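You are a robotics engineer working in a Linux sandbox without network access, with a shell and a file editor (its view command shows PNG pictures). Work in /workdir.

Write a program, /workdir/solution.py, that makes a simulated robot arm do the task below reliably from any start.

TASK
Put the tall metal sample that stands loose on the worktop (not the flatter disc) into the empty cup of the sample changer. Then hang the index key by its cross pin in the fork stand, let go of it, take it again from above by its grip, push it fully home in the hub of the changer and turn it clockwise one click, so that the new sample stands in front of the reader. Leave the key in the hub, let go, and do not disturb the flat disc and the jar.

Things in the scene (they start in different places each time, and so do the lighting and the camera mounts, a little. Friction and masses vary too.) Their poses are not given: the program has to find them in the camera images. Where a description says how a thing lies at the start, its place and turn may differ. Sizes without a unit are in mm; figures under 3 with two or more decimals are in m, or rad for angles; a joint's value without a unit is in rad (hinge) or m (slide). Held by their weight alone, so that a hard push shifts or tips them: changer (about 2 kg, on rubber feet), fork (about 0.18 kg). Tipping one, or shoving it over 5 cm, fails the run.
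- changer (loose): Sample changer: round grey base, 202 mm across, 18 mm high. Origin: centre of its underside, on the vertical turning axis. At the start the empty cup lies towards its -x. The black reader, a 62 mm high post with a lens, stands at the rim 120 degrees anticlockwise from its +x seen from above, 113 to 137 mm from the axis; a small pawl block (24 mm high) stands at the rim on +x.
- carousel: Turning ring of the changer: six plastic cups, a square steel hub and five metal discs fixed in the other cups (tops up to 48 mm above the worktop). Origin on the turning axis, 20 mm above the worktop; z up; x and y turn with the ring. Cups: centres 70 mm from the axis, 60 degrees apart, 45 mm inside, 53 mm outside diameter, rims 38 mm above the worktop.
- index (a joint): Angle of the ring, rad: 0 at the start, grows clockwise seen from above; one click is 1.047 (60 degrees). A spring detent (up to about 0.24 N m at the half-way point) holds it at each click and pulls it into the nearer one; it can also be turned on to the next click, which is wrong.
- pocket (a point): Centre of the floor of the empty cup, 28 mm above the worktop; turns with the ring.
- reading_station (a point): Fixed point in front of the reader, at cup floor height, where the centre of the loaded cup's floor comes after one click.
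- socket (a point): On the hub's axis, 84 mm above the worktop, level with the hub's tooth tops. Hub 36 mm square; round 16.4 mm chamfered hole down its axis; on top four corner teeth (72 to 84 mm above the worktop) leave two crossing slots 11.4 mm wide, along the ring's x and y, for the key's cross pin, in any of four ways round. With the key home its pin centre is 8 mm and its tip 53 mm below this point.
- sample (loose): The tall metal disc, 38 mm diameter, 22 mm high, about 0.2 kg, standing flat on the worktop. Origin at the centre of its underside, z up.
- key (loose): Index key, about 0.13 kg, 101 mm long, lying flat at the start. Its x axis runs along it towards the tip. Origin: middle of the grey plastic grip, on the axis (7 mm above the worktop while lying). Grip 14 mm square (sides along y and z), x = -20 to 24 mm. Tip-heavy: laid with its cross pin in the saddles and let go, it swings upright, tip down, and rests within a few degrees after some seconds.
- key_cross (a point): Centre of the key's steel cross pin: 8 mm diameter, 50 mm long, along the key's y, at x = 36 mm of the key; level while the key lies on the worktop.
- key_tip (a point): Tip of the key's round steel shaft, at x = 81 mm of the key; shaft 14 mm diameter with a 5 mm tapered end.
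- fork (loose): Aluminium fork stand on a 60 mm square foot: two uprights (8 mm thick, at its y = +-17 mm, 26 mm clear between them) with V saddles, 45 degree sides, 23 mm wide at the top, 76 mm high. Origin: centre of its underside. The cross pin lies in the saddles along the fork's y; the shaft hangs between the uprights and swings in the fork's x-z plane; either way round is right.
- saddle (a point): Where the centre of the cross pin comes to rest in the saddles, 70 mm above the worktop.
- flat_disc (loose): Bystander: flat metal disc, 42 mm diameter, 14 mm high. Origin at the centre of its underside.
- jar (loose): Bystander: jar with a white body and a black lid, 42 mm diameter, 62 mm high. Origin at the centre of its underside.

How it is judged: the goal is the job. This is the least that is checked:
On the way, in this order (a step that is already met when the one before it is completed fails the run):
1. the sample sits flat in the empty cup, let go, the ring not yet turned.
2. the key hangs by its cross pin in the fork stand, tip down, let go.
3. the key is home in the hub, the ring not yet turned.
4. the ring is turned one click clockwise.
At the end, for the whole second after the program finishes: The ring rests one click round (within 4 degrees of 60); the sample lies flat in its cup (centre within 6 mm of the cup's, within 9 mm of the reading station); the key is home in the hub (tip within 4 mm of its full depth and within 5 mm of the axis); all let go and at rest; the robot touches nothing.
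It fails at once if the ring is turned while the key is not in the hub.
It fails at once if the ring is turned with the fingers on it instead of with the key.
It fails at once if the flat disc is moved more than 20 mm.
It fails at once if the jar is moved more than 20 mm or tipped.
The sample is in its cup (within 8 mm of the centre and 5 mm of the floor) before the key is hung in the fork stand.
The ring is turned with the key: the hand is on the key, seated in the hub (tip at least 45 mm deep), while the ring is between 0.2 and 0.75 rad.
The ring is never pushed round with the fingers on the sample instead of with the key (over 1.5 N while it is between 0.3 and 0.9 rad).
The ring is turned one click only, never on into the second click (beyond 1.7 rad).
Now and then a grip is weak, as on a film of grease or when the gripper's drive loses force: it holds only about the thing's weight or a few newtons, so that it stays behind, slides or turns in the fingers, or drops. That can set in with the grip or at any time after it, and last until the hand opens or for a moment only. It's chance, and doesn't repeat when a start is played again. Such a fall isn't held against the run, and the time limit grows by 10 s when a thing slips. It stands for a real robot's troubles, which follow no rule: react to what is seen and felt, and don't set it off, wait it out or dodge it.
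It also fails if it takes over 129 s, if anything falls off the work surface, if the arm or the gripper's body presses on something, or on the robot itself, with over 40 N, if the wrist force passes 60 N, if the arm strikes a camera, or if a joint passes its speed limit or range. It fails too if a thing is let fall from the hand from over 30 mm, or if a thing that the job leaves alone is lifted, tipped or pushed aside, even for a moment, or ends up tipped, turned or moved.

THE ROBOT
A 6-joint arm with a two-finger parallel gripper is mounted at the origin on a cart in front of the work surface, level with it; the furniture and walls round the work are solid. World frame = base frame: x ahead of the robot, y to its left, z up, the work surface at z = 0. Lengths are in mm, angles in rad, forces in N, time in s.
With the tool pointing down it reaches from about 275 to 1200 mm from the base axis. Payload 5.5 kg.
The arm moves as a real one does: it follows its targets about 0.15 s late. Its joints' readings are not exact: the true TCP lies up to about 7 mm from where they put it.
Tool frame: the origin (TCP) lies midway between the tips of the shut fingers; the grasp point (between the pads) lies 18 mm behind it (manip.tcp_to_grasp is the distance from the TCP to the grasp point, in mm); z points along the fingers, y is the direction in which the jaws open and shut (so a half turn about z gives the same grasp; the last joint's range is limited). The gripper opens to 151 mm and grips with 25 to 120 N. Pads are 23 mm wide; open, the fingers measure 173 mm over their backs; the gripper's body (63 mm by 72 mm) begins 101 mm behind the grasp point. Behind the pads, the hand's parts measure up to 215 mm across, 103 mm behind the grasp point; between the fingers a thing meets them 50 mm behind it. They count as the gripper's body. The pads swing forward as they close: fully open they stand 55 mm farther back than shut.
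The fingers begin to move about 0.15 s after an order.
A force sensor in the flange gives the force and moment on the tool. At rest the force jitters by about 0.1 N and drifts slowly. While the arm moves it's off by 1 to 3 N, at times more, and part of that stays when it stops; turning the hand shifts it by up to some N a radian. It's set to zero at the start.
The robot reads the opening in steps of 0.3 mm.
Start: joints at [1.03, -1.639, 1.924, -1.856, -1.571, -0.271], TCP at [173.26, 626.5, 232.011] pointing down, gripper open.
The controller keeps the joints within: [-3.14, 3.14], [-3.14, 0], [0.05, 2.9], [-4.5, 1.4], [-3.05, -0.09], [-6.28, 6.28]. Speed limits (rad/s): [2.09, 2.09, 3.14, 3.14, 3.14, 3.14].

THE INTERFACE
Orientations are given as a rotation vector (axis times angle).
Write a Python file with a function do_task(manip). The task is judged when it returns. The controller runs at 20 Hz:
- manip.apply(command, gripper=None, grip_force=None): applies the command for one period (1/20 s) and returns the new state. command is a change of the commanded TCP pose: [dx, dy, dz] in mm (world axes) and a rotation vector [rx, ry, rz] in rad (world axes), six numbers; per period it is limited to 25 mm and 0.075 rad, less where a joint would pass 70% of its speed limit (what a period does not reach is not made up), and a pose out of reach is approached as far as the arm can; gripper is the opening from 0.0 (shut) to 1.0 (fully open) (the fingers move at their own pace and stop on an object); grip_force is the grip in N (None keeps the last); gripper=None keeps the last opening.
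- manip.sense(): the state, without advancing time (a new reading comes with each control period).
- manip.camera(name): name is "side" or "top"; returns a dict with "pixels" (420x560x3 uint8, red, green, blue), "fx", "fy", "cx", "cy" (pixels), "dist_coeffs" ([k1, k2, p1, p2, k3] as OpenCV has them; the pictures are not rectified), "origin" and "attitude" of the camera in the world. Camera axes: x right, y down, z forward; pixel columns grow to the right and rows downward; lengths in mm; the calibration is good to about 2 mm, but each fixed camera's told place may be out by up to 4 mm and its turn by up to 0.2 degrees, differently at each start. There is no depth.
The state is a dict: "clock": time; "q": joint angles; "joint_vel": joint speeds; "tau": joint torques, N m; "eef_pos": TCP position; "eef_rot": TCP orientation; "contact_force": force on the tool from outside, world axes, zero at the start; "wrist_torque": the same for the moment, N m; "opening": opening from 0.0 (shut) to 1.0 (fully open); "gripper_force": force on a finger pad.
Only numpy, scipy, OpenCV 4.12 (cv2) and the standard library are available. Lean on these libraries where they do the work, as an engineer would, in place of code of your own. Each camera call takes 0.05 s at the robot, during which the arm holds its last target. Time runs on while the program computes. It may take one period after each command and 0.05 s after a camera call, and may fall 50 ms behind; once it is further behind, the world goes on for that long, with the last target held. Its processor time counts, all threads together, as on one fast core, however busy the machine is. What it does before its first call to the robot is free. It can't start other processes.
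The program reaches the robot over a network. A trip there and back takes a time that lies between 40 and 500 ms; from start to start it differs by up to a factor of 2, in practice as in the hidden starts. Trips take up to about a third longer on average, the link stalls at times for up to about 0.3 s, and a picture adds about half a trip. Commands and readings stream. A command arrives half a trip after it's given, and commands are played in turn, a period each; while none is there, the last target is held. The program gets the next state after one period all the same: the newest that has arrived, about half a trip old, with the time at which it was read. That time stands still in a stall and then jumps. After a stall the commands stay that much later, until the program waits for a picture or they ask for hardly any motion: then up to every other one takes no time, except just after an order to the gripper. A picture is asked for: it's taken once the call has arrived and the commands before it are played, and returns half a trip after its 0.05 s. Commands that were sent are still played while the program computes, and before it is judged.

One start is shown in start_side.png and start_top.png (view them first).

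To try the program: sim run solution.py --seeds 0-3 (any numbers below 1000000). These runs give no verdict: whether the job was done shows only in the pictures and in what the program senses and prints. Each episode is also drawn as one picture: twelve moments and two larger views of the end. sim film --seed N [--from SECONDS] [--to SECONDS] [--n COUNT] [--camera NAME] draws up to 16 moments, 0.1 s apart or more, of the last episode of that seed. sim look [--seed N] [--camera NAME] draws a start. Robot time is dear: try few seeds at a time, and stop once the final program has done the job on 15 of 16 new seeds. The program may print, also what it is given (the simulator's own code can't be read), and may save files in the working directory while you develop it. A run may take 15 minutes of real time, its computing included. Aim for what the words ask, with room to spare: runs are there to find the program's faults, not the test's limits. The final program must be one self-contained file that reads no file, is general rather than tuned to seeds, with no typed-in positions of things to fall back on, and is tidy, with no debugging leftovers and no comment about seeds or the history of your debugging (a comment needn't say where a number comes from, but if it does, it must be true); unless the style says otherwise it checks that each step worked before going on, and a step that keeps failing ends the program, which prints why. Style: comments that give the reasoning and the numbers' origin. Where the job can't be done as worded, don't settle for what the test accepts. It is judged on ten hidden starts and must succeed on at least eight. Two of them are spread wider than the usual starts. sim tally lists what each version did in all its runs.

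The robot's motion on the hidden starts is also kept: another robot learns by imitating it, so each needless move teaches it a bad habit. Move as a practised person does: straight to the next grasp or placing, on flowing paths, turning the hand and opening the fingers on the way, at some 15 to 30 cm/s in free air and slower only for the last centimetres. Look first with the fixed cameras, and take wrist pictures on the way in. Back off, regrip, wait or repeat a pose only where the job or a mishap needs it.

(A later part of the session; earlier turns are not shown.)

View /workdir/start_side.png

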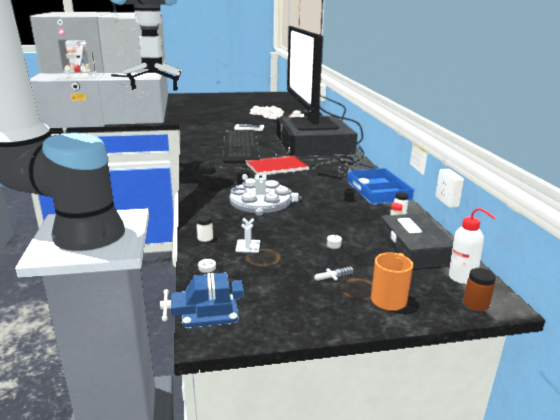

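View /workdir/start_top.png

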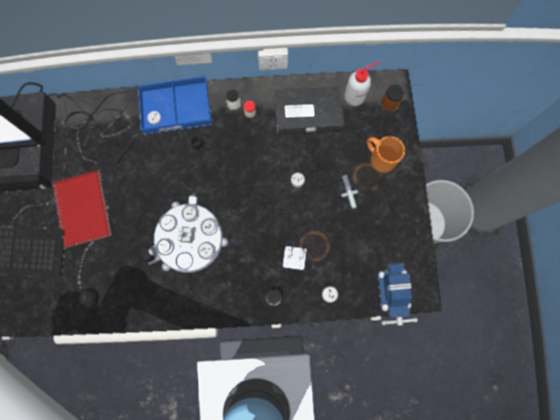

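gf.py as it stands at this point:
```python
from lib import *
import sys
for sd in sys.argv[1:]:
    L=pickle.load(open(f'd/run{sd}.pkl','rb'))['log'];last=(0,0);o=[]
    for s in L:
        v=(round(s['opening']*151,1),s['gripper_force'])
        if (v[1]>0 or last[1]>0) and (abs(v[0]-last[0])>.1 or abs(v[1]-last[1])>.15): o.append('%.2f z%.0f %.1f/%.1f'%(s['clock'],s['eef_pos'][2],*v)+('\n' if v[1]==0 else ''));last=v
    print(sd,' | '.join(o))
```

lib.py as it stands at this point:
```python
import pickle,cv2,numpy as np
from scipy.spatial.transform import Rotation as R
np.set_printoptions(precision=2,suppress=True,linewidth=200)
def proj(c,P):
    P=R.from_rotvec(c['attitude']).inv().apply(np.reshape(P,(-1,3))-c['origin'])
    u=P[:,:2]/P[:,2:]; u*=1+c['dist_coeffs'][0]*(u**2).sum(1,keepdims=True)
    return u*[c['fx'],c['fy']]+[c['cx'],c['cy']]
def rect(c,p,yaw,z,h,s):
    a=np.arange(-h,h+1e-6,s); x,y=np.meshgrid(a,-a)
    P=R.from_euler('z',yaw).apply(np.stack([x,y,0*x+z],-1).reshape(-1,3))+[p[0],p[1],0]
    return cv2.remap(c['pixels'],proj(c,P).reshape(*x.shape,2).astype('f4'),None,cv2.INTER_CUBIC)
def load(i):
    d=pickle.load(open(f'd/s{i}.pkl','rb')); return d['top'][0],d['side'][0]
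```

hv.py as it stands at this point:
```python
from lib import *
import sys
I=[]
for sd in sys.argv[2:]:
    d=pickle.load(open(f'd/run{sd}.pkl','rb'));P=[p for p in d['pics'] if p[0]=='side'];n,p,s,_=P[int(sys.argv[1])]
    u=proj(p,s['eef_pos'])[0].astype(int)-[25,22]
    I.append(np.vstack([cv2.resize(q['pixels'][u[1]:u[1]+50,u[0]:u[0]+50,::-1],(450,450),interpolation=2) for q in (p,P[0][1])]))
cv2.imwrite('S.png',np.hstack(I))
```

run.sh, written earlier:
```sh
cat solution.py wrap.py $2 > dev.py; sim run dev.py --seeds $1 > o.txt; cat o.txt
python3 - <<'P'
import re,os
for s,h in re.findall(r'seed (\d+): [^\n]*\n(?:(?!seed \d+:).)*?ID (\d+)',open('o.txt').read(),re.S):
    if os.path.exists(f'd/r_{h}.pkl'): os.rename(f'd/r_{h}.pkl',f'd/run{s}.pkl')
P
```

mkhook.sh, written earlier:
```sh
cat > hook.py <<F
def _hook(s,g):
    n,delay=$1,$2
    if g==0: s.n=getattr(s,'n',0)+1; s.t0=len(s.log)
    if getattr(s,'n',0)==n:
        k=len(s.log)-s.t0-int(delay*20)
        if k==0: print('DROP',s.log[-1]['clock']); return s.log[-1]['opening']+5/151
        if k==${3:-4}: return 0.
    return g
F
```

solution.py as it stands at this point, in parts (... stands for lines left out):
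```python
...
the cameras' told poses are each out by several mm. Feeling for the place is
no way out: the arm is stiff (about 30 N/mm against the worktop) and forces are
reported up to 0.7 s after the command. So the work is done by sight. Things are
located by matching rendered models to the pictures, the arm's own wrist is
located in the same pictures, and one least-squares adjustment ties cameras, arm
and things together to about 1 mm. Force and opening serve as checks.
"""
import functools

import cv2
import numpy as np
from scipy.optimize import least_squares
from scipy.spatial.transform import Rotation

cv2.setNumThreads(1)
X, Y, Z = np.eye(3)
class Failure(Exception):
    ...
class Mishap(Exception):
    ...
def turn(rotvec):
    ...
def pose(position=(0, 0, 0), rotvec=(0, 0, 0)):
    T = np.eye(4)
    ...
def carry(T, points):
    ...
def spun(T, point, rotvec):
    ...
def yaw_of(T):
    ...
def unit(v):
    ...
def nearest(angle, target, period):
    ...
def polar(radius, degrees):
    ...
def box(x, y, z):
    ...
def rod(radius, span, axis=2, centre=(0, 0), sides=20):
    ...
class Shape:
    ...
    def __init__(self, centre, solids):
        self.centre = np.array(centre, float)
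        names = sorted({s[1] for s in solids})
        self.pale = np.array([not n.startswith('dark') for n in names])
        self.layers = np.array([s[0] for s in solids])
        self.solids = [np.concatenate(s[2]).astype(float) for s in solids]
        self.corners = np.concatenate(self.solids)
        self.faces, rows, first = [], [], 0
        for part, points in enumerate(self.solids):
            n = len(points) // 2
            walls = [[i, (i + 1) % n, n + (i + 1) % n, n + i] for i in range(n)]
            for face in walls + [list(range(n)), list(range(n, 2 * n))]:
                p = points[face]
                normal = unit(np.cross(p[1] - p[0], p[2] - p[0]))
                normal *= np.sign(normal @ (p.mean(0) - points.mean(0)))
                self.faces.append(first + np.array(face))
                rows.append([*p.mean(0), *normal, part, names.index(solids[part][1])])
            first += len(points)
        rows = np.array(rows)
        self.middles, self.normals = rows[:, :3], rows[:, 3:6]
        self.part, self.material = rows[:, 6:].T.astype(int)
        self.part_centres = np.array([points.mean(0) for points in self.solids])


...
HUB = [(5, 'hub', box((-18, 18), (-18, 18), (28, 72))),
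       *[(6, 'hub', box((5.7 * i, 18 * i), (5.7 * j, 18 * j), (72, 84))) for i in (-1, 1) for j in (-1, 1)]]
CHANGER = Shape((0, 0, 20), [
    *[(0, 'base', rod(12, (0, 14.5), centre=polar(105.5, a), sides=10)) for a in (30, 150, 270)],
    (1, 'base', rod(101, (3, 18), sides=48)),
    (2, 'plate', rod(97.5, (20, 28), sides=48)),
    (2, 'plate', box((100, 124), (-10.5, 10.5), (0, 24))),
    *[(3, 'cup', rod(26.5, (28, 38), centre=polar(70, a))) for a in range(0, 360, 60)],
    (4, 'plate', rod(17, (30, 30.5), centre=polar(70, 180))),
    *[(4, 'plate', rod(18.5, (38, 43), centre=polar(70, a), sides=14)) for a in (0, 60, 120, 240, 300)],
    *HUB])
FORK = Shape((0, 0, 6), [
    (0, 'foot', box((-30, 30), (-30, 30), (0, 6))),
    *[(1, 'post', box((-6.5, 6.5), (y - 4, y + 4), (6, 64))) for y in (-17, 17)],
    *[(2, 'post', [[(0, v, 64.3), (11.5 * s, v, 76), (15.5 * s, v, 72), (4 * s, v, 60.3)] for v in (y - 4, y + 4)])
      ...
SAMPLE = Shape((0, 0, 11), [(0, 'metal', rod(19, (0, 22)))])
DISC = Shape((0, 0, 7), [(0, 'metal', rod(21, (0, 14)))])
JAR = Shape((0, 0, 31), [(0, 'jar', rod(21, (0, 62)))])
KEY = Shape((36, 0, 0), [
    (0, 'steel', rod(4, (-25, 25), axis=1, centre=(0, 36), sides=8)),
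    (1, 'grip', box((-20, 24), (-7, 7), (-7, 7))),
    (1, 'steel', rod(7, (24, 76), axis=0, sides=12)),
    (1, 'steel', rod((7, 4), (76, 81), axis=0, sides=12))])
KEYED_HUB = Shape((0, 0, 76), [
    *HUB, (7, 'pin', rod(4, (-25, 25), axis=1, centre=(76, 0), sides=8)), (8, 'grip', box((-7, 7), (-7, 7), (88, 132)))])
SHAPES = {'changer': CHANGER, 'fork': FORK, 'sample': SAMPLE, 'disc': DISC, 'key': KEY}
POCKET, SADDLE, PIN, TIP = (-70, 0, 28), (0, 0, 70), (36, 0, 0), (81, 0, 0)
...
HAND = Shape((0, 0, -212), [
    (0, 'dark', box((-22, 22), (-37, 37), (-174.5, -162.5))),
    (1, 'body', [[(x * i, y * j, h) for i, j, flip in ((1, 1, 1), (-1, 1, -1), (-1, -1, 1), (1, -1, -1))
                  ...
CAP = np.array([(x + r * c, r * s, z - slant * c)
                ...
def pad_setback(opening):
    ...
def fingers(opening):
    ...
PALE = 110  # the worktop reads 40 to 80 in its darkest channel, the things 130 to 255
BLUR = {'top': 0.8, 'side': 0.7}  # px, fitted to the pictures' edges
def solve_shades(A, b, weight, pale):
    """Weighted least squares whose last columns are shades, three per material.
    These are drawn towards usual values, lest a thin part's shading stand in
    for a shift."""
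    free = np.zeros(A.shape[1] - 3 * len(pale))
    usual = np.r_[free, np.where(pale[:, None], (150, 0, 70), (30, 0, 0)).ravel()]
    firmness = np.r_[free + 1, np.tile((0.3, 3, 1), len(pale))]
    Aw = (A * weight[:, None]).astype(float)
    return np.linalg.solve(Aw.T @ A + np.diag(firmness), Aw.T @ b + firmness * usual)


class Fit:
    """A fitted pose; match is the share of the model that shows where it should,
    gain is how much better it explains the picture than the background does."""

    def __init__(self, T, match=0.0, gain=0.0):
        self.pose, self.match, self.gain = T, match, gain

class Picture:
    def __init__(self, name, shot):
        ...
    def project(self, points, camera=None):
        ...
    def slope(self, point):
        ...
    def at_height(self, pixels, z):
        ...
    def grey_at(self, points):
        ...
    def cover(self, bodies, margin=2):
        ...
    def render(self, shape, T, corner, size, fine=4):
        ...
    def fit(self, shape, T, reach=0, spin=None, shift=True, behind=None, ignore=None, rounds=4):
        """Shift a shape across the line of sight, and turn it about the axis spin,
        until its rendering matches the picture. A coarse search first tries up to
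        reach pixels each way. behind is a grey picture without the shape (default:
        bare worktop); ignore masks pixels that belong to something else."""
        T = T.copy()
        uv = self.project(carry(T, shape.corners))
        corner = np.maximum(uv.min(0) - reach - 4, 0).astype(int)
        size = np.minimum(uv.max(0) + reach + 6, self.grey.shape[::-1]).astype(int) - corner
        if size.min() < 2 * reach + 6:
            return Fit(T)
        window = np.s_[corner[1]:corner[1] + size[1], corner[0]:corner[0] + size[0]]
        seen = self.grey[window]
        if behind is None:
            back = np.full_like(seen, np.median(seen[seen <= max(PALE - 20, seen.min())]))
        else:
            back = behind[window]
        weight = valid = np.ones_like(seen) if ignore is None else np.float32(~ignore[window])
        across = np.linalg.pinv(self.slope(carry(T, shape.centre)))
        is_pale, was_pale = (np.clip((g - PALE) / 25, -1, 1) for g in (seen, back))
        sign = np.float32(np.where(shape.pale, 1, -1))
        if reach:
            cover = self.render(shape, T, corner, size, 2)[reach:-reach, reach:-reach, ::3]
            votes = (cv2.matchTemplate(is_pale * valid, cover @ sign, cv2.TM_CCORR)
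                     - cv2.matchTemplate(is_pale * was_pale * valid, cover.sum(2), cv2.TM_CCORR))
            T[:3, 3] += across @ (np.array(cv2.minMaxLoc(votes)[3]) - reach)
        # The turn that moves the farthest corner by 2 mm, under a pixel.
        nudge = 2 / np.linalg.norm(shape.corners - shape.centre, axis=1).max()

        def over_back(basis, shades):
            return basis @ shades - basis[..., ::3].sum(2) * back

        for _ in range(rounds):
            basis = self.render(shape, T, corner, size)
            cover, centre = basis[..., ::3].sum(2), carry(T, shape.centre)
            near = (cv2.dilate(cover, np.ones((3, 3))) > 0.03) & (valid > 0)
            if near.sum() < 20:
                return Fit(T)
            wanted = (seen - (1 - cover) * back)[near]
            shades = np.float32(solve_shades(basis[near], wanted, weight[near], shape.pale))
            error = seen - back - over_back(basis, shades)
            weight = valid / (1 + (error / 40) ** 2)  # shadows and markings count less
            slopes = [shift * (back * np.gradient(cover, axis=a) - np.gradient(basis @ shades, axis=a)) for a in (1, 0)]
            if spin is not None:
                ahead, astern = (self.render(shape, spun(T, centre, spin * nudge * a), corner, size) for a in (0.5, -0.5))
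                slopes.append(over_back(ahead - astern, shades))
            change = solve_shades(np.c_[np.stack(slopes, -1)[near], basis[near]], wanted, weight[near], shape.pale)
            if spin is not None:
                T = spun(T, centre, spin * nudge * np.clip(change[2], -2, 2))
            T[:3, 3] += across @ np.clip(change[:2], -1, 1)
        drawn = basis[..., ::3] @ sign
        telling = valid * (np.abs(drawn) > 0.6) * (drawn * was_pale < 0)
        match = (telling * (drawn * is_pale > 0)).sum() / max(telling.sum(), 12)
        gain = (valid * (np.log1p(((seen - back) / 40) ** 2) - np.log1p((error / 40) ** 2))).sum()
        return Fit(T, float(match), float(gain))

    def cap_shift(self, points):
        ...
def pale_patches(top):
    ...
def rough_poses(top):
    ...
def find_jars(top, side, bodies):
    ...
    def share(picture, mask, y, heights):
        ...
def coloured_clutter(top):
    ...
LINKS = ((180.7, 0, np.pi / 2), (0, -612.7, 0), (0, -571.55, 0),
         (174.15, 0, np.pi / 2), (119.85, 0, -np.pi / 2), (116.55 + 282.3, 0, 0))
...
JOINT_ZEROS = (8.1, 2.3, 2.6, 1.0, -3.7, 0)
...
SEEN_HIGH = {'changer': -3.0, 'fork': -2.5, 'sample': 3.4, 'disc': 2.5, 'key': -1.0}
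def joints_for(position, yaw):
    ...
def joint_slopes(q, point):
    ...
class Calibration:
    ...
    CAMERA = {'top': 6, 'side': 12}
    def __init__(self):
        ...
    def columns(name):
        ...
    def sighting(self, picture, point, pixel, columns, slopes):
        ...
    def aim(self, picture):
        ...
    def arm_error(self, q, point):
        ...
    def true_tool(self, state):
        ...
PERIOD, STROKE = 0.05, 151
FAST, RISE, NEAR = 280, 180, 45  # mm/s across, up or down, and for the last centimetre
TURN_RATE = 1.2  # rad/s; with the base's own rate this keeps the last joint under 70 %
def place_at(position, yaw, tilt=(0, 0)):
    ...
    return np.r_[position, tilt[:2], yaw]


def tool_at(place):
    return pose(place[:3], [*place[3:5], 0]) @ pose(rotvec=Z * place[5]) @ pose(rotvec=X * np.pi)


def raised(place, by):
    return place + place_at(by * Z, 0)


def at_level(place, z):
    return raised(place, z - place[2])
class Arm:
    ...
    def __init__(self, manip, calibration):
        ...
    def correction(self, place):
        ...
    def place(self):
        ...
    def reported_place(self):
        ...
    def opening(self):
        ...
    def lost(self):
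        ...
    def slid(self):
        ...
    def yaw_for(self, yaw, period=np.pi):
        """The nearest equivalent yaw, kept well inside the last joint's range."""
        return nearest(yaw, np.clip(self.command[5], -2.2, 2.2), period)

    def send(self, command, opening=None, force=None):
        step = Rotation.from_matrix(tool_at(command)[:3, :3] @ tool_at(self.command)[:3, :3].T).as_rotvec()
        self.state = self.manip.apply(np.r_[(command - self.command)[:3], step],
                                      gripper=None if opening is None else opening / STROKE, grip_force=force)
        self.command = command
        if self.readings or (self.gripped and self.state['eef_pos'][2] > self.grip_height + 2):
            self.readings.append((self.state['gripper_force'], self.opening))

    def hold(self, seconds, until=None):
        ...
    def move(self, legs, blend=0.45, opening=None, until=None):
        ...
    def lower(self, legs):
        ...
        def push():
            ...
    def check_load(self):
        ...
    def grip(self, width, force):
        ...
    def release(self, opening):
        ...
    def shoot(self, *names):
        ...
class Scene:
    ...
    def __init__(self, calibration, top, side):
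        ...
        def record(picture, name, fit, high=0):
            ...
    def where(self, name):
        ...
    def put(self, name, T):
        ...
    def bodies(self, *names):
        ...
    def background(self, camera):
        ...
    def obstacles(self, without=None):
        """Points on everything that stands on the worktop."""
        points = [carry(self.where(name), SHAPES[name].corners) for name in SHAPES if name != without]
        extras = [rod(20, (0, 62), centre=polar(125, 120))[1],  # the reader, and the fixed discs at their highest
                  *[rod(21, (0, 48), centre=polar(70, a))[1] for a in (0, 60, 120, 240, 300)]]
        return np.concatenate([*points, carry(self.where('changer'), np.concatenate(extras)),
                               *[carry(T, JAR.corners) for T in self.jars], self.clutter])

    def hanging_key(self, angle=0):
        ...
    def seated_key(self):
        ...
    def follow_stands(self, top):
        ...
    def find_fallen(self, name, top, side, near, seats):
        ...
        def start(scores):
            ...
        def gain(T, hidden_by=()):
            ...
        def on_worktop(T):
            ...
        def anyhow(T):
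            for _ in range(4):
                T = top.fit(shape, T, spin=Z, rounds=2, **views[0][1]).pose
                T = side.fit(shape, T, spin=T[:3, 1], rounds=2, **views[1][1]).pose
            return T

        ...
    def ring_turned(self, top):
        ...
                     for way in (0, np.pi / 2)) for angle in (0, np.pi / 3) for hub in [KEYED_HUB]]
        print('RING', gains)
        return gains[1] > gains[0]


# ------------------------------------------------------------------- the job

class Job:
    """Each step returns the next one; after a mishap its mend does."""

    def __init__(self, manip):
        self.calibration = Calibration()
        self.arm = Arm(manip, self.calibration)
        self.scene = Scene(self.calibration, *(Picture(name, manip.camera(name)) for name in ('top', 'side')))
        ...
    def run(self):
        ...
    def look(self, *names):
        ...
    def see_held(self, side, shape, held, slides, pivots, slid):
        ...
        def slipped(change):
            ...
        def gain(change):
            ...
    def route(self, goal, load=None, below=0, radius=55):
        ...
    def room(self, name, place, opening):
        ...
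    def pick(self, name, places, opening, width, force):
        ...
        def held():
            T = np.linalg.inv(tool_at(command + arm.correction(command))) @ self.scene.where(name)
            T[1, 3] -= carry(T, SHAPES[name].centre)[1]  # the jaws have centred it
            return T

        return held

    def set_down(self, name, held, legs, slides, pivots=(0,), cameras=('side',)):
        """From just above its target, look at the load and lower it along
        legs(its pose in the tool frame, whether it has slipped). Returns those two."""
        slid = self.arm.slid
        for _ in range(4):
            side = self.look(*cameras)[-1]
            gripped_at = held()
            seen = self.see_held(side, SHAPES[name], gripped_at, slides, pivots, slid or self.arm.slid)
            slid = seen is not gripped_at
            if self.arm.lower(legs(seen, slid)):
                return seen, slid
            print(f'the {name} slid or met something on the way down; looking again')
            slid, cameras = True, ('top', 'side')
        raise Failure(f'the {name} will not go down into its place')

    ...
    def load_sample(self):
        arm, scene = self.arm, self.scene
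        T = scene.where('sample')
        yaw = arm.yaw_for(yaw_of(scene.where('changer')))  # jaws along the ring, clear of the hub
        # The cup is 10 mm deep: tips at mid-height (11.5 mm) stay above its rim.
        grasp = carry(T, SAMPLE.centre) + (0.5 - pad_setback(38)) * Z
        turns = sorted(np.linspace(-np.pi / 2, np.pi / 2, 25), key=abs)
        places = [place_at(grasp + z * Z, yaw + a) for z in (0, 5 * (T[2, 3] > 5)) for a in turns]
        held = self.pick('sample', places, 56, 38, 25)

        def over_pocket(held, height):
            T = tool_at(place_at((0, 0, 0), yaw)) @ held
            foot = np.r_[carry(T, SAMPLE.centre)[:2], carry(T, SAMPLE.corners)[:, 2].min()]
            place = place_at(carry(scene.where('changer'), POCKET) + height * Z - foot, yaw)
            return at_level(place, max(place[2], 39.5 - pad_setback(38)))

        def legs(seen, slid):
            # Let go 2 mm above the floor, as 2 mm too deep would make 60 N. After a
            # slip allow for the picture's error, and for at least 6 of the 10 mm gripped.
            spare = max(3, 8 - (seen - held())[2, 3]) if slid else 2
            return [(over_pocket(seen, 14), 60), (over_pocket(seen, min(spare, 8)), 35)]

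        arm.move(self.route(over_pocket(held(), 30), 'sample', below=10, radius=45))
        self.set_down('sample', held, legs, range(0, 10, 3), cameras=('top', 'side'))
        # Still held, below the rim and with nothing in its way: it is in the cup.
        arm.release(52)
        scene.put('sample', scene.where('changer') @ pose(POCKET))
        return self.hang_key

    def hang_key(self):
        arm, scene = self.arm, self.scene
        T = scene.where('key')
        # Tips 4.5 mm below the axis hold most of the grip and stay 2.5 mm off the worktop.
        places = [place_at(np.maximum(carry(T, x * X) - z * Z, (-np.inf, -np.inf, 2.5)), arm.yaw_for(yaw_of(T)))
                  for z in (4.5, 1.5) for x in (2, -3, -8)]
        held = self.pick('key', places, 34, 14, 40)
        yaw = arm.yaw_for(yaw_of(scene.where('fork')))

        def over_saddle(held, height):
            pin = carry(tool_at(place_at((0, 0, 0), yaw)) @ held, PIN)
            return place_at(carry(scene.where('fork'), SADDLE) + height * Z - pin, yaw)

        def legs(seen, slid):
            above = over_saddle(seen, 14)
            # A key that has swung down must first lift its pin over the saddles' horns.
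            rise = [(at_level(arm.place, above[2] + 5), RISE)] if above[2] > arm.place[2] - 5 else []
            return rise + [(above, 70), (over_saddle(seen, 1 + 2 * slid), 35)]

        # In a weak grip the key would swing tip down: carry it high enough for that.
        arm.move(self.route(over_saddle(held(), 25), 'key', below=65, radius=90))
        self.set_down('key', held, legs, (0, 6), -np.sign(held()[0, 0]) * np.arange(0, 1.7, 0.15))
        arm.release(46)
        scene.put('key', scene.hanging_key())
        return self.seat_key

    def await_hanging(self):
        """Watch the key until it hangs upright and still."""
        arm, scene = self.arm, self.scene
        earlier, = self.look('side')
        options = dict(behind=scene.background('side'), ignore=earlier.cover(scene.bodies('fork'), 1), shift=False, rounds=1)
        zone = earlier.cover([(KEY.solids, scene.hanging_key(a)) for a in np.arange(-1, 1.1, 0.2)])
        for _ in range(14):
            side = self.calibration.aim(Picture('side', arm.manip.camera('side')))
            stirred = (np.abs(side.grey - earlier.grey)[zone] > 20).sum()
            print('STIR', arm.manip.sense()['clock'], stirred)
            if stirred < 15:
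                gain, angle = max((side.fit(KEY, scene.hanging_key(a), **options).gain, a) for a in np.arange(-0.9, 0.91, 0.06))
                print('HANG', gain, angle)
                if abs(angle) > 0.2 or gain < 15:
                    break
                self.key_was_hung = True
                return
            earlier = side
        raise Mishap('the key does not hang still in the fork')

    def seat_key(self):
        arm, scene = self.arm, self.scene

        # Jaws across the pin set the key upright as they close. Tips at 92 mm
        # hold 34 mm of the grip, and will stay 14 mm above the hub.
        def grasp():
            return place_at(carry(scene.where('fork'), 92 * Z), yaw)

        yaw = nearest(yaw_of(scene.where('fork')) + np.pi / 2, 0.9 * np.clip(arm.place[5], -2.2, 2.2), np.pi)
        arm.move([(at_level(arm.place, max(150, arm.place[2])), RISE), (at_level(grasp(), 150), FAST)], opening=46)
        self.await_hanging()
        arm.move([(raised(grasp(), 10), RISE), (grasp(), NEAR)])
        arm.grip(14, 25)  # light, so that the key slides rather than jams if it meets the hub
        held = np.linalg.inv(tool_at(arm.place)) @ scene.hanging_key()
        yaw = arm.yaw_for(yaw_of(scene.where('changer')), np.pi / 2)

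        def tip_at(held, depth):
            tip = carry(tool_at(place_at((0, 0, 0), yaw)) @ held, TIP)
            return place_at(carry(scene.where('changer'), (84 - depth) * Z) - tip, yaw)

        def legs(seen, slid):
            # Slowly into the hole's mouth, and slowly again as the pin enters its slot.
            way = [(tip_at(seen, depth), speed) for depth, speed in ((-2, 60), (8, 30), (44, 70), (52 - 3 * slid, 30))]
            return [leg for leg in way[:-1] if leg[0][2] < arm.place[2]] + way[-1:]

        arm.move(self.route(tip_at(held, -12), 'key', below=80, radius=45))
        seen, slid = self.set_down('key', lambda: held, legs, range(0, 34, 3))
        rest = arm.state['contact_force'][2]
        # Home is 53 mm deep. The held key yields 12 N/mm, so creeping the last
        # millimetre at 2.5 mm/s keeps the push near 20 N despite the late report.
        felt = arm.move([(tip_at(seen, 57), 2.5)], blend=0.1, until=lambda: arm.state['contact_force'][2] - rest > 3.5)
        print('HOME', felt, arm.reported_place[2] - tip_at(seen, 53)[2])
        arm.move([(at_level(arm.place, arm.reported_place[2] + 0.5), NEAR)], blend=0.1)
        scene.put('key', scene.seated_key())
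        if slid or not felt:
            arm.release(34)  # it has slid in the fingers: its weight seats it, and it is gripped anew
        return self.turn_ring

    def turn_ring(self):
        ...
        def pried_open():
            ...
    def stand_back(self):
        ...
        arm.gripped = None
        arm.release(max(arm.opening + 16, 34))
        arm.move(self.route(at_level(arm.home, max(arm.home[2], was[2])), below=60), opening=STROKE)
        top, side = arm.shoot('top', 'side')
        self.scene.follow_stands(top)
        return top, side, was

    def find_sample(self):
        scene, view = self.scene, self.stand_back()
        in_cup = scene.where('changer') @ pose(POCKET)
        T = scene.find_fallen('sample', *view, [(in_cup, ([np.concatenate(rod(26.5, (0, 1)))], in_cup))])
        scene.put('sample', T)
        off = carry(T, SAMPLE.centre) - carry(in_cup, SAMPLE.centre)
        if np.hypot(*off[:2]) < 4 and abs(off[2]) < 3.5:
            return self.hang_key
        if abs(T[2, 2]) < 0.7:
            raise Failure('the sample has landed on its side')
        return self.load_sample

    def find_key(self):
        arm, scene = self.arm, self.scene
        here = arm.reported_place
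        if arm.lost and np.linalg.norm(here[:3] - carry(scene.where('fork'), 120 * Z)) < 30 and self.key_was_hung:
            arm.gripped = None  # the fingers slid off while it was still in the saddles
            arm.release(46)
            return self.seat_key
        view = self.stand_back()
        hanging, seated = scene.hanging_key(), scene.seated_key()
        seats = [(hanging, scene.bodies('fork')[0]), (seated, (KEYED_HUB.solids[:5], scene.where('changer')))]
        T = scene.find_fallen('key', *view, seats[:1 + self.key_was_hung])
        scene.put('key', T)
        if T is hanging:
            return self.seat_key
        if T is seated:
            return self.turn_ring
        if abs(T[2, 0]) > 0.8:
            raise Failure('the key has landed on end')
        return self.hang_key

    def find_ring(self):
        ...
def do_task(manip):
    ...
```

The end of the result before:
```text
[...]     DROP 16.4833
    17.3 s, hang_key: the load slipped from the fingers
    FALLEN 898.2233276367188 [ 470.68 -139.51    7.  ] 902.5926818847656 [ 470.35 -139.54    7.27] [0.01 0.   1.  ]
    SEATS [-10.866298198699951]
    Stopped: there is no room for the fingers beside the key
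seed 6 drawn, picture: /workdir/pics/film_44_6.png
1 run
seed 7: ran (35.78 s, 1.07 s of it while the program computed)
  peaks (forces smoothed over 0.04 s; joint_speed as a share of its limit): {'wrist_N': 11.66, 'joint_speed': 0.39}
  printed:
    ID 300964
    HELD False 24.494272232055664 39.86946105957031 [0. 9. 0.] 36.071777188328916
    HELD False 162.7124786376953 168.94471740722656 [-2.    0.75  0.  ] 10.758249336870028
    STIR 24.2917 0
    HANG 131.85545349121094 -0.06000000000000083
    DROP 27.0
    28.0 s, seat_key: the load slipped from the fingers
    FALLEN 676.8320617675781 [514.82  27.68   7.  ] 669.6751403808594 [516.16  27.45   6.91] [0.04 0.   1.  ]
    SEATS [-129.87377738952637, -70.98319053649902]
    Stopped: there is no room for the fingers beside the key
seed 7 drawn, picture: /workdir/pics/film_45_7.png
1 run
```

```bash
cd /workdir; python3 gf.py 5; cat > tv.py <<'E'
from lib import *
import sys
I=[]
for sd in sys.argv[1:]:
    d=pickle.load(open(f'd/run{sd}.pkl','rb'));P=d['pics']
    k=[i for i,p in enumerate(P) if p[0]=='top' and p[2]['eef_pos'][1]>550][-1]
    I.append(np.vstack([cv2.resize(P[k][1]['pixels'][150:330,150:400,::-1],None,fx=3,fy=3,interpolation=2),cv2.resize(P[k+1][1]['pixels'][150:310,160:410,::-1],None,fx=3,fy=3,interpolation=2)]))
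cv2.imwrite('T.png',np.hstack(I))
E
python3 tv.py 6 7; python3 hv.py 3 5; cp S.png a.png; python3 hv.py 1 7 2 3; python3 -c "
import cv2,numpy as np
cv2.imwrite('S.png',np.hstack([cv2.imread('a.png'),cv2.imread('S.png')]))"
```

View /workdir/T.png

View /workdir/S.png

```text
5 6.68 z12 37.7/2.8 | 6.72 z13 36.1/25.2 | 7.23 z13 36.1/25.6 | 8.38 z86 38.6/0.0
 | 20.23 z12 40.5/2.2 | 20.25 z12 36.7/18.8 | 20.33 z12 36.1/24.6 | 20.44 z12 36.1/25.4 | 20.69 z12 36.4/21.1 | 20.73 z12 36.4/20.3 | 20.79 z13 36.4/19.8 | 20.84 z14 36.4/19.0 | 20.89 z16 36.4/17.1 | 20.94 z19 36.4/13.7 | 20.99 z24 32.6/0.0
 | 33.02 z12 36.1/24.5 | 33.06 z12 36.1/24.6 | 33.42 z12 36.1/24.8 | 33.51 z13 36.1/24.5 | 33.56 z14 36.1/23.5 | 33.62 z17 35.8/26.2 | 38.21 z52 40.8/0.0
 | 42.20 z6 10.8/41.0 | 42.65 z6 10.8/40.3 | 47.17 z69 12.3/23.8 | 47.24 z69 22.1/0.0
 | 52.23 z95 17.1/0.0 | 52.28 z95 13.0/26.5 | 52.73 z95 13.0/26.0 | 57.12 z102 13.0/26.2 | 57.17 z102 13.0/26.5 | 57.21 z102 13.0/26.6 | 57.27 z101 13.0/26.9 | 57.33 z101 13.0/27.2 | 57.38 z101 13.0/27.4 | 57.42 z101 13.0/27.6 | 57.48 z101 13.0/27.8 | 57.52 z101 13.0/27.9 | 57.62 z101 13.0/27.7 | 57.67 z102 11.7/59.4 | 57.73 z102 11.4/59.6 | 58.33 z102 11.4/59.8 | 58.77 z102 11.4/59.9 | 58.83 z102 11.4/60.2 | 58.88 z102 11.4/60.4 | 59.98 z102 13.0/24.9 | 60.02 z102 20.6/0.0
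```

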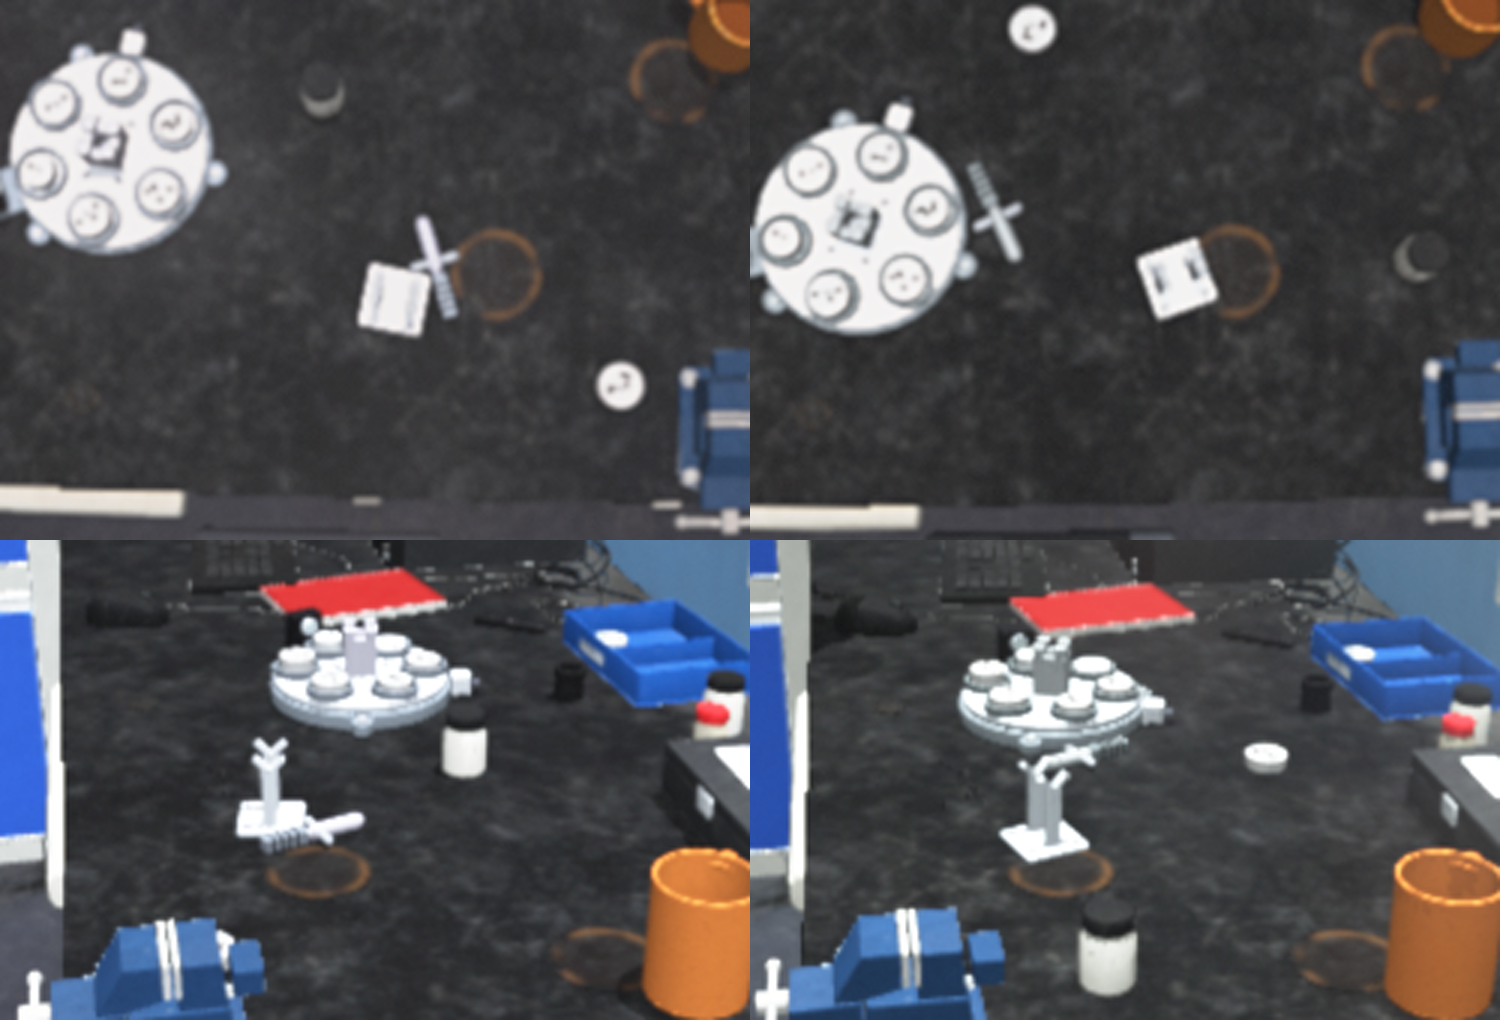

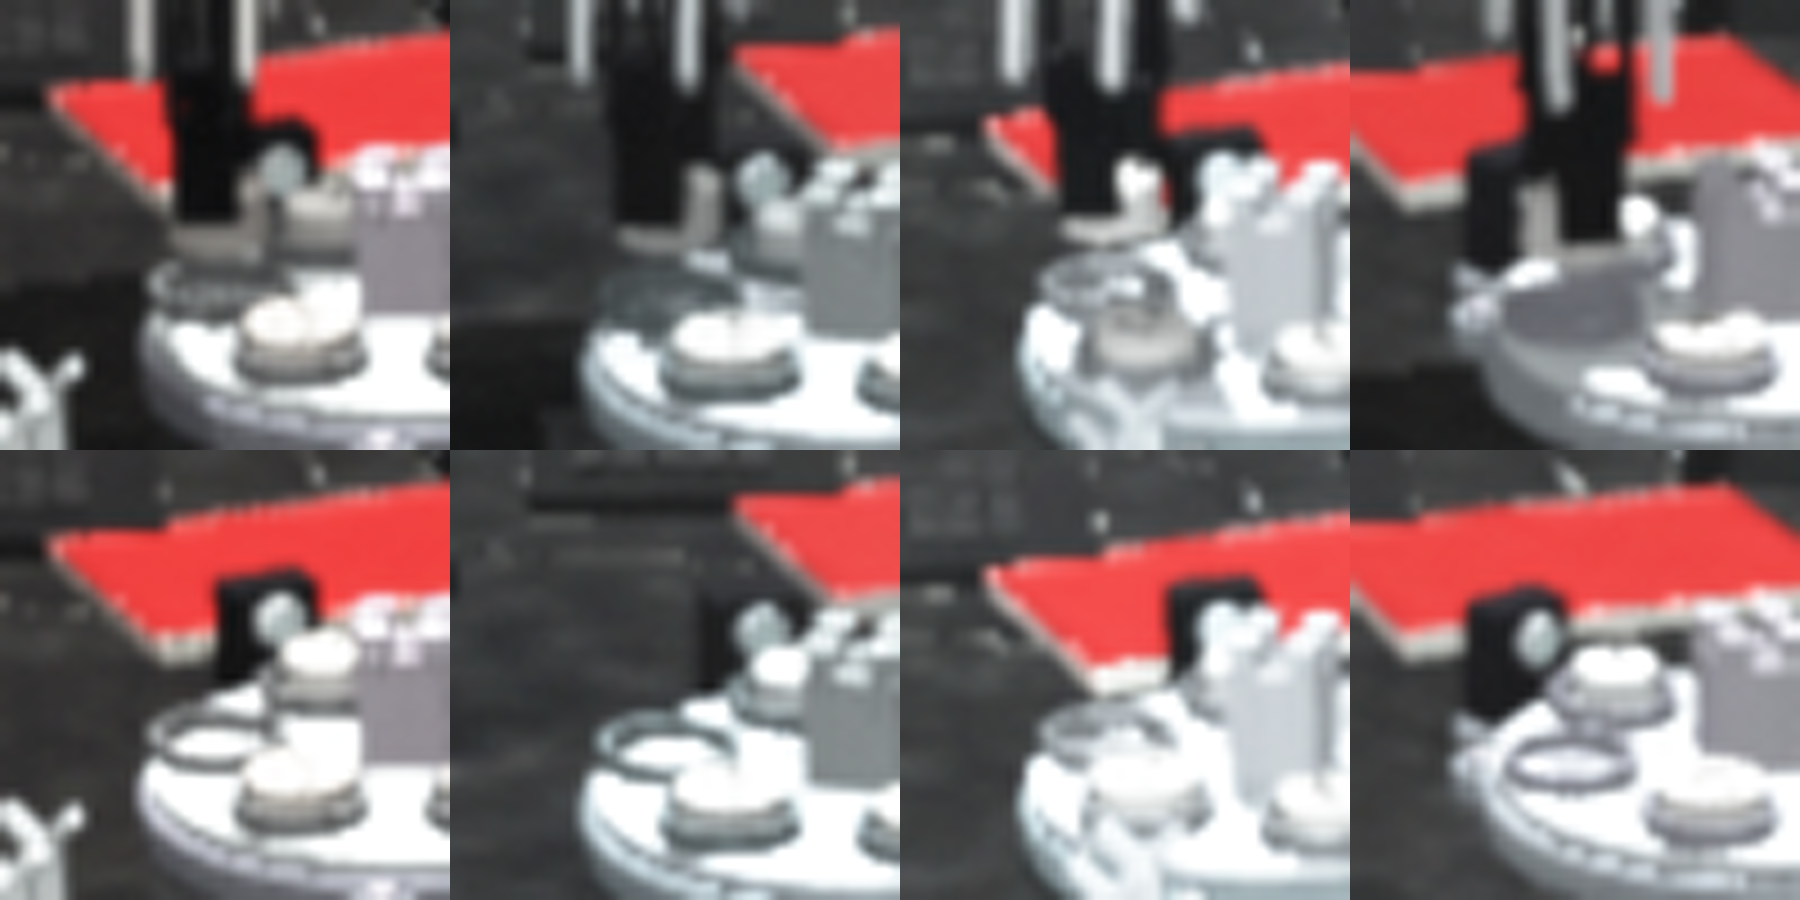

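```bash
cd /workdir; cat > ed.py <<'E'
s=open('solution.py').read()
def rep(a,b):
    global s
    assert s.count(a)==1,(s.count(a),a)
    s=s.replace(a,b)
def between(a,b,new):
    global s
    i=s.index(a);j=s.index(b,i);s=s[:i]+new+s[j:]
def save(): open('solution.py','w').write(s)
E
python3 - <<'E'
from ed import *
rep("self.grip_height + 2)","self.grip_height + 0.7)")
rep("np.clip(self.command[5], -2.2, 2.2)","np.clip(self.command[5], -2, 2)")
rep("""        self.part_centres = np""","""        self.skin = np.concatenate([np.linspace(a, b, int(np.linalg.norm(a - b) / 5) + 2)  # edges, every 5 mm
                                    for face in self.faces if len(face) == 4
                                    for a, b in zip(self.corners[face], np.roll(self.corners[face], 1, axis=0))])
        self.part_centres = np""")
rep("points = [carry(self.where(name), SHAPES[name].corners) for","points = [carry(self.where(name), SHAPES[name].skin) for")
rep('''    gain is how much better it explains the picture than the background does."""

    def __init__(self, T, match=0.0, gain=0.0):
        self.pose, self.match, self.gain = T, match, gain
''','''    gain is how much better it explains the picture than the background does,
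    and misfit is what stays unexplained on and next to it."""
    pose: np.ndarray
    match: float = 0.0
    gain: float = 0.0
    misfit: float = 0.0
''')
rep("class Fit:","class Fit(NamedTuple):")
rep("import functools\n","import functools\nfrom typing import NamedTuple\n")
rep("""        gain = (valid * (np.log1p(((seen - back) / 40) ** 2) - np.log1p((error / 40) ** 2))).sum()
        return Fit(T, float(match), float(gain))""","""        bare, left = (np.log1p((e[near] / 40) ** 2).sum() for e in (seen - back, error))
        return Fit(T, match, bare - left, left)""")
rep("""                T = side.fit(shape, T, spin=T[:3, 1], rounds=2, **views[1][1]).pose
""","""                for axis in (1, 0):
                    T = side.fit(shape, T, spin=T[:3, axis], rounds=1, **views[1][1]).pose
""")
between("    def room(","    def set_down",'''    def room(self, points, place, opening):
        """Least distance, up to 12 mm, from the open fingers to the points. From
        30 mm above the tips the fingers flare out to their links."""
        local = carry(np.linalg.inv(tool_at(place)), points)
        above = -local[:, 2] - pad_setback(opening)
        half = np.c_[np.interp(above, (38, 45), (11.5, 27)), opening / 2 + np.interp(above, (28, 45), (11.5, 36))]
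        gaps = np.linalg.norm((np.abs(local[:, :2]) - half).clip(0), axis=1)
        return gaps[above > -1].min(initial=12)

    def choose(self, name, grasps):
        """The grasp with the best balance of room and drawback."""
        points = self.scene.obstacles(name)
        points = points[np.linalg.norm((points - self.scene.where(name)[:3, 3])[:, :2], axis=1) < 160]
        best, worth = None, -np.inf
        for grasp in sorted(grasps, key=lambda grasp: grasp.drawback):
            if 12 - grasp.drawback > worth:
                room = self.room(points, grasp.place, grasp.opening)
                if room > 2.5 and room - grasp.drawback > worth:
                    best, worth = grasp, room - grasp.drawback
        if best is None:
            raise Failure(f'there is no room for the fingers beside the {name}')
        print('GRASP', best, worth)
        return best

    def pick(self, name, grasp, force):
        """Go and grip a thing. Returns a function for its pose in the tool frame,
        since later looks improve what is known of both."""
        arm = self.arm
        arm.move(self.route(raised(grasp.place, 10), name) + [(grasp.place, NEAR)], opening=grasp.opening)
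        self.scene.moved.add(name)
        arm.grip(grasp.width, force)
        command = arm.command

        def held():
            T = np.linalg.inv(tool_at(command + arm.correction(command))) @ self.scene.where(name)
            centre = carry(T, SHAPES[name].centre)
            # The jaws have centred it, and righted it if it leant towards one of them.
            return pose(-centre[1] * Y) @ spun(T, centre, np.cross(T[:3, 2], T[:3, 2] * (1, 0, 1)))

        return held

''')
rep('''class Job:''','''class Grasp(NamedTuple):
    place: np.ndarray
    opening: float
    width: float
    drawback: float  # in mm of room that another grasp may lack and still be preferred


class Job:''')
between("        grasp = carry(T, SAMPLE.centre) +","        def over_pocket",'''        middle = carry(T, SAMPLE.centre) + (0.5 - pad_setback(38)) * Z
        grasps = [Grasp(place_at(middle + higher * Z, yaw + a), opening, 38, 2 * abs(a) + 2 * higher + (56 - opening) / 2)
                  for a in np.linspace(-np.pi / 2, np.pi / 2, 25) for opening in (56, 46) for higher in (0, 4)]
        held = self.pick('sample', self.choose('sample', grasps), 25)

''')
rep("""[(over_pocket(seen, 14), 60), (over_pocket(seen, min(spare, 8)), 35)]

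        arm.move(self.route(over_pocket(held(), 30)""","""[(over_pocket(seen, 16), 140), (over_pocket(seen, min(spare, 8)), 35)]

        # From 55 mm up the side camera sees it against the dark worktop, not the changer.
        arm.move(self.route(over_pocket(held(), 55)""")
between("    def hang_key(self):","        yaw = arm.yaw_for(yaw_of(scene.where('fork')))",'''    def key_grasps(self):
        """Normally across the middle of the grip. A fallen key may lie so close to
        something that only its ends, or the outer end of its pin, can be had."""
        T = self.scene.where('key')
        spots = [((x, 0, 0), 0, 14, abs(x - 2) / 6) for x in (2, 6, -4, -10, -16)]
        spots += [((x, 0, 0), 0, 14, 4) for x in (67, 73)] + [((36, y, 0), np.pi / 2, 8, 7) for y in (-21, 21)]
        grasps = []
        for spot, across, width, drawback in spots:
            for gap, depth in ((20, 4.5), (12, 4.5), (8, 4.5), (12, 2)):
                # Tips 4.5 mm below the axis hold most of it and stay 2.5 mm off the worktop.
                x, y, z = carry(T, spot)
                place = place_at((x, y, max(z - depth, 2.5)), self.arm.yaw_for(yaw_of(T) + across))
                grasps.append(Grasp(place, width + gap, width, drawback + (20 - gap) / 4 + (4.5 - depth)))
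        return grasps

    def hang_key(self):
        arm, scene = self.arm, self.scene
        grasp, lay = self.choose('key', self.key_grasps()), scene.where('key')
        held = self.pick('key', grasp, 40)
        if grasp.width < 14 or not flat_on_worktop(lay):
            return self.lay_key_clear(np.linalg.inv(tool_at(arm.place)) @ lay)
''')
between("        # In a weak grip the key would","        arm.release(46)",'''        # In a weak grip the key would swing its long end down. It is carried high
        # enough for that, and looked at where its pin would still clear the saddles.
        arm.move(self.route(over_saddle(held(), 47), 'key', below=65, radius=90))
        self.set_down('key', held, legs, (0, 6), -np.sign(carry(held(), PIN)[0]) * np.arange(0, 1.7, 0.15))
''')
between("            above = over_saddle(seen, 14)","\n\n        # In a weak","""            above = over_saddle(seen, 14)  # the pin just over the saddles' horns
            across = [(at_level(above, max(above[2], arm.place[2])), 100)] if slid else []
            return across + [(above, 140), (over_saddle(seen, 1 + 2 * slid), 35)]""")
rep("    def await_hanging(self):",'''    def lay_key_clear(self, held):
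        """This grip will not do for the fork: put the key back where it first lay, which is clear."""
        arm, first = self.arm, self.scene.at_first['key'][1]
        yaw = arm.yaw_for(yaw_of(first) - yaw_of(tool_at(np.zeros(6)) @ held), 2 * np.pi)
        T = tool_at(place_at((0, 0, 0), yaw)) @ held
        height = max(5 - carry(T, KEY.corners)[:, 2].min(), 4)
        place = at_level(place_at(carry(first, PIN) - carry(T, PIN), yaw), height)
        arm.move(self.route(raised(place, 20), 'key', below=45, radius=90))
        arm.lower([(place, NEAR)])
        return self.find_key()

    def await_hanging(self):''')
rep("def raised(place, by):",'''def flat_on_worktop(T):
    return abs(T[2, 2]) > 0.9999 and T[2, 3] < 7.01


def raised(place, by):''')
rep("below=80, radius=45","below=90, radius=45")
rep("""    def find_sample(self):
""",'''    def stayed_behind(self, name):
        """If the fingers slid off a thing as they rose, see from the side whether it
        still lies there, which saves the way back to the start."""
        arm, scene, shape = self.arm, self.scene, SHAPES[name]
        T = scene.where(name)
        if not (arm.lost and flat_on_worktop(T) and arm.reported_place[2] < 45):
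            return False
        arm.gripped = None
        arm.release(56 if shape is SAMPLE else 34)
        arm.move([(at_level(arm.place, max(arm.place[2], 80)), RISE)])
        side, = self.look('side')
        hidden = side.cover([(fingers(arm.opening), tool_at(arm.place))])
        fit = side.fit(shape, T, reach=3, spin=Z if shape is KEY else None, behind=scene.background('side'), ignore=hidden)
        before = carry(T, shape.centre)
        centre = side.at_height(side.project(carry(fit.pose, shape.centre)), before[2])[0]
        print('STAYED', fit.gain, fit.misfit, centre - before)
        if fit.gain < max(60, 3 * fit.misfit) or np.linalg.norm(centre - before) > 10:
            return False
        scene.put(name, pose(centre, Z * yaw_of(fit.pose)) @ pose(-shape.centre))
        return True

    def find_sample(self):
        if self.stayed_behind('sample'):
            return self.load_sample
''')
rep("""        view = self.stand_back()
        hanging""","""        if self.stayed_behind('key'):
            return self.hang_key
        view = self.stand_back()
        hanging""")
save()
E
bash mkhook.sh 2 2.2; bash run.sh 6 hook.py| grep -v MARK; bash mkhook.sh 3 1.8; bash run.sh 7 hook.py| grep -v MARK;  bash mkhook.sh 1 0.6; bash run.sh 8 hook.py| grep -v MARK
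```

```text
seed 6: ran (58.28 s, 1.16 s of it while the program computed)
  peaks (forces smoothed over 0.04 s; joint_speed as a share of its limit): {'wrist_N': 12.01, 'joint_speed': 0.43}
  printed:
    ID 283376
    GRASP Grasp(place=array([ 388.62, -199.75,    9.21,    0.  ,    0.  ,   -0.16]), opening=56, width=38, drawback=np.float64(0.0)) 12.0
    HELD False 22.958967 28.737 [0. 3. 0.] 36.071777188328916
    GRASP Grasp(place=array([ 618.56, -155.92,    2.5 ,    0.  ,    0.  ,   -1.38]), opening=34, width=14, drawback=0.0) 12.0
    DROP 16.45
    17.4 s, hang_key: the load slipped from the fingers
    FALLEN 904.18677 [ 502.84 -140.83    7.  ] 972.5376 [ 502.64 -140.84    9.12] [-0.04 -0.06  1.  ]
    SEATS [np.float32(-10.709724)]
    GRASP Grasp(place=array([ 527.27, -159.92,    2.5 ,    0.  ,    0.  ,    2.48]), opening=34, width=14, drawback=4.0) 8.0
    29.7 s, hang_key: the load slipped from the fingers
    STAYED 424.89728 101.468 [0.69 2.53 0.  ]
    GRASP Grasp(place=array([ 526.67, -158.92,    2.5 ,    0.  ,    0.  ,    2.41]), opening=34, width=14, drawback=4.0) 8.0
    34.0 s, hang_key: the load slipped from the fingers
    STAYED 402.3353 108.041046 [1.25 1.71 0.  ]
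    GRASP Grasp(place=array([ 526.4 , -158.82,    2.5 ,    0.  ,    0.  ,    2.34]), opening=34, width=14, drawback=4.0) 8.0
    HELD False 195.75339 204.34962 [0.   2.25 0.06] 9.808992042440318
    STIR 45.5583 0
    HANG 40.605247 0.11999999999999911
    HELD False 125.26424 129.43823 [0. 6. 0.] 12.97318302387268
    HOME True 0.42481783075184865
    TURN 0.36542409230102374 0.15603042150211824
seed 6 drawn, picture: /workdir/pics/film_46_6.png
1 run
seed 7: ran (79.01 s, 1.96 s of it while the program computed)
  peaks (forces smoothed over 0.04 s; joint_speed as a share of its limit): {'wrist_N': 11.06, 'joint_speed': 0.4}
  printed:
    ID 300964
    GRASP Grasp(place=array([ 439.09, -260.69,    9.21,    0.  ,    0.  ,    2.81]), opening=56, width=38, drawback=np.float64(0.0)) 12.0
    HELD False 28.334698 28.334698 [0. 0. 0.] 36.071777188328916
    GRASP Grasp(place=array([ 631.5 , -111.59,    2.5 ,    0.  ,    0.  ,    0.89]), opening=34, width=14, drawback=0.0) 12.0
    HELD False 44.07331 45.945328 [-2.  0.  0.] 10.758249336870028
    STIR 24.5 0
    HANG 126.31452 -0.06000000000000083
    DROP 27.1833
    28.2 s, seat_key: the load slipped from the fingers
    FALLEN 695.07465 [516.23  31.07   7.  ] 697.0146 [516.83  30.94   6.84] [0.03 0.02 1.  ]
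    SEATS [np.float32(-98.73345), np.float32(-71.12841)]
    GRASP Grasp(place=array([520.33,  10.48,   2.5 ,   0.  ,   0.  ,   1.77]), opening=28, width=8, drawback=7.0) 5.0
    FALLEN 754.3197 [ 610.63 -135.48    7.  ] 756.8849 [ 610.68 -135.43    7.43] [ 0.04 -0.01  1.  ]
    SEATS [np.float32(-140.84682), np.float32(-70.77695)]
    GRASP Grasp(place=array([ 631.1 , -108.33,    2.5 ,    0.  ,    0.  ,    0.92]), opening=34, width=14, drawback=0.0) 12.0
    HELD True 39.60486 64.025986 [-2.    3.75  0.  ] 10.125411140583553
    STIR 62.975 0
    HANG 127.017365 -0.06000000000000083
    HELD False 39.554024 41.68502 [0. 9. 0.] 13.289602122015916
    HOME False -2.7171765304681514
    TURN 0.3486778219259712 0.09690184570610402
seed 7 drawn, picture: /workdir/pics/film_47_7.png
1 run
seed 8: ran (37.29 s, 0.26 s of it while the program computed)
  peaks (forces smoothed over 0.04 s; joint_speed as a share of its limit): {'wrist_N': 13.49, 'joint_speed': 0.41}
  printed:
    ID 273628
    GRASP Grasp(place=array([ 371.39, -302.37,    9.21,    0.  ,    0.  ,   -0.45]), opening=56, width=38, drawback=np.float64(1.5707963267948966)) 10.429203673205103
    DROP 6.35
    HELD True 34.795662 41.418346 [0. 3. 0.] 35.75535809018568
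    GRASP Grasp(place=array([ 502.72, -264.21,    2.5 ,    0.  ,    0.  ,   -0.52]), opening=34, width=14, drawback=0.0) 12.0
    HELD False 75.51459 98.48305 [0.   0.   0.06] 10.758249336870028
    STIR 24.4333 0
    HANG 117.10841 -0.12000000000000077
    HELD False 120.48813 120.48813 [0. 0. 0.] 12.97318302387268
    HOME True 0.44923944713059427
    TURN 0.26977359950478014 -0.08194752552339625
seed 8 drawn, picture: /workdir/pics/film_48_8.png
1 run
```

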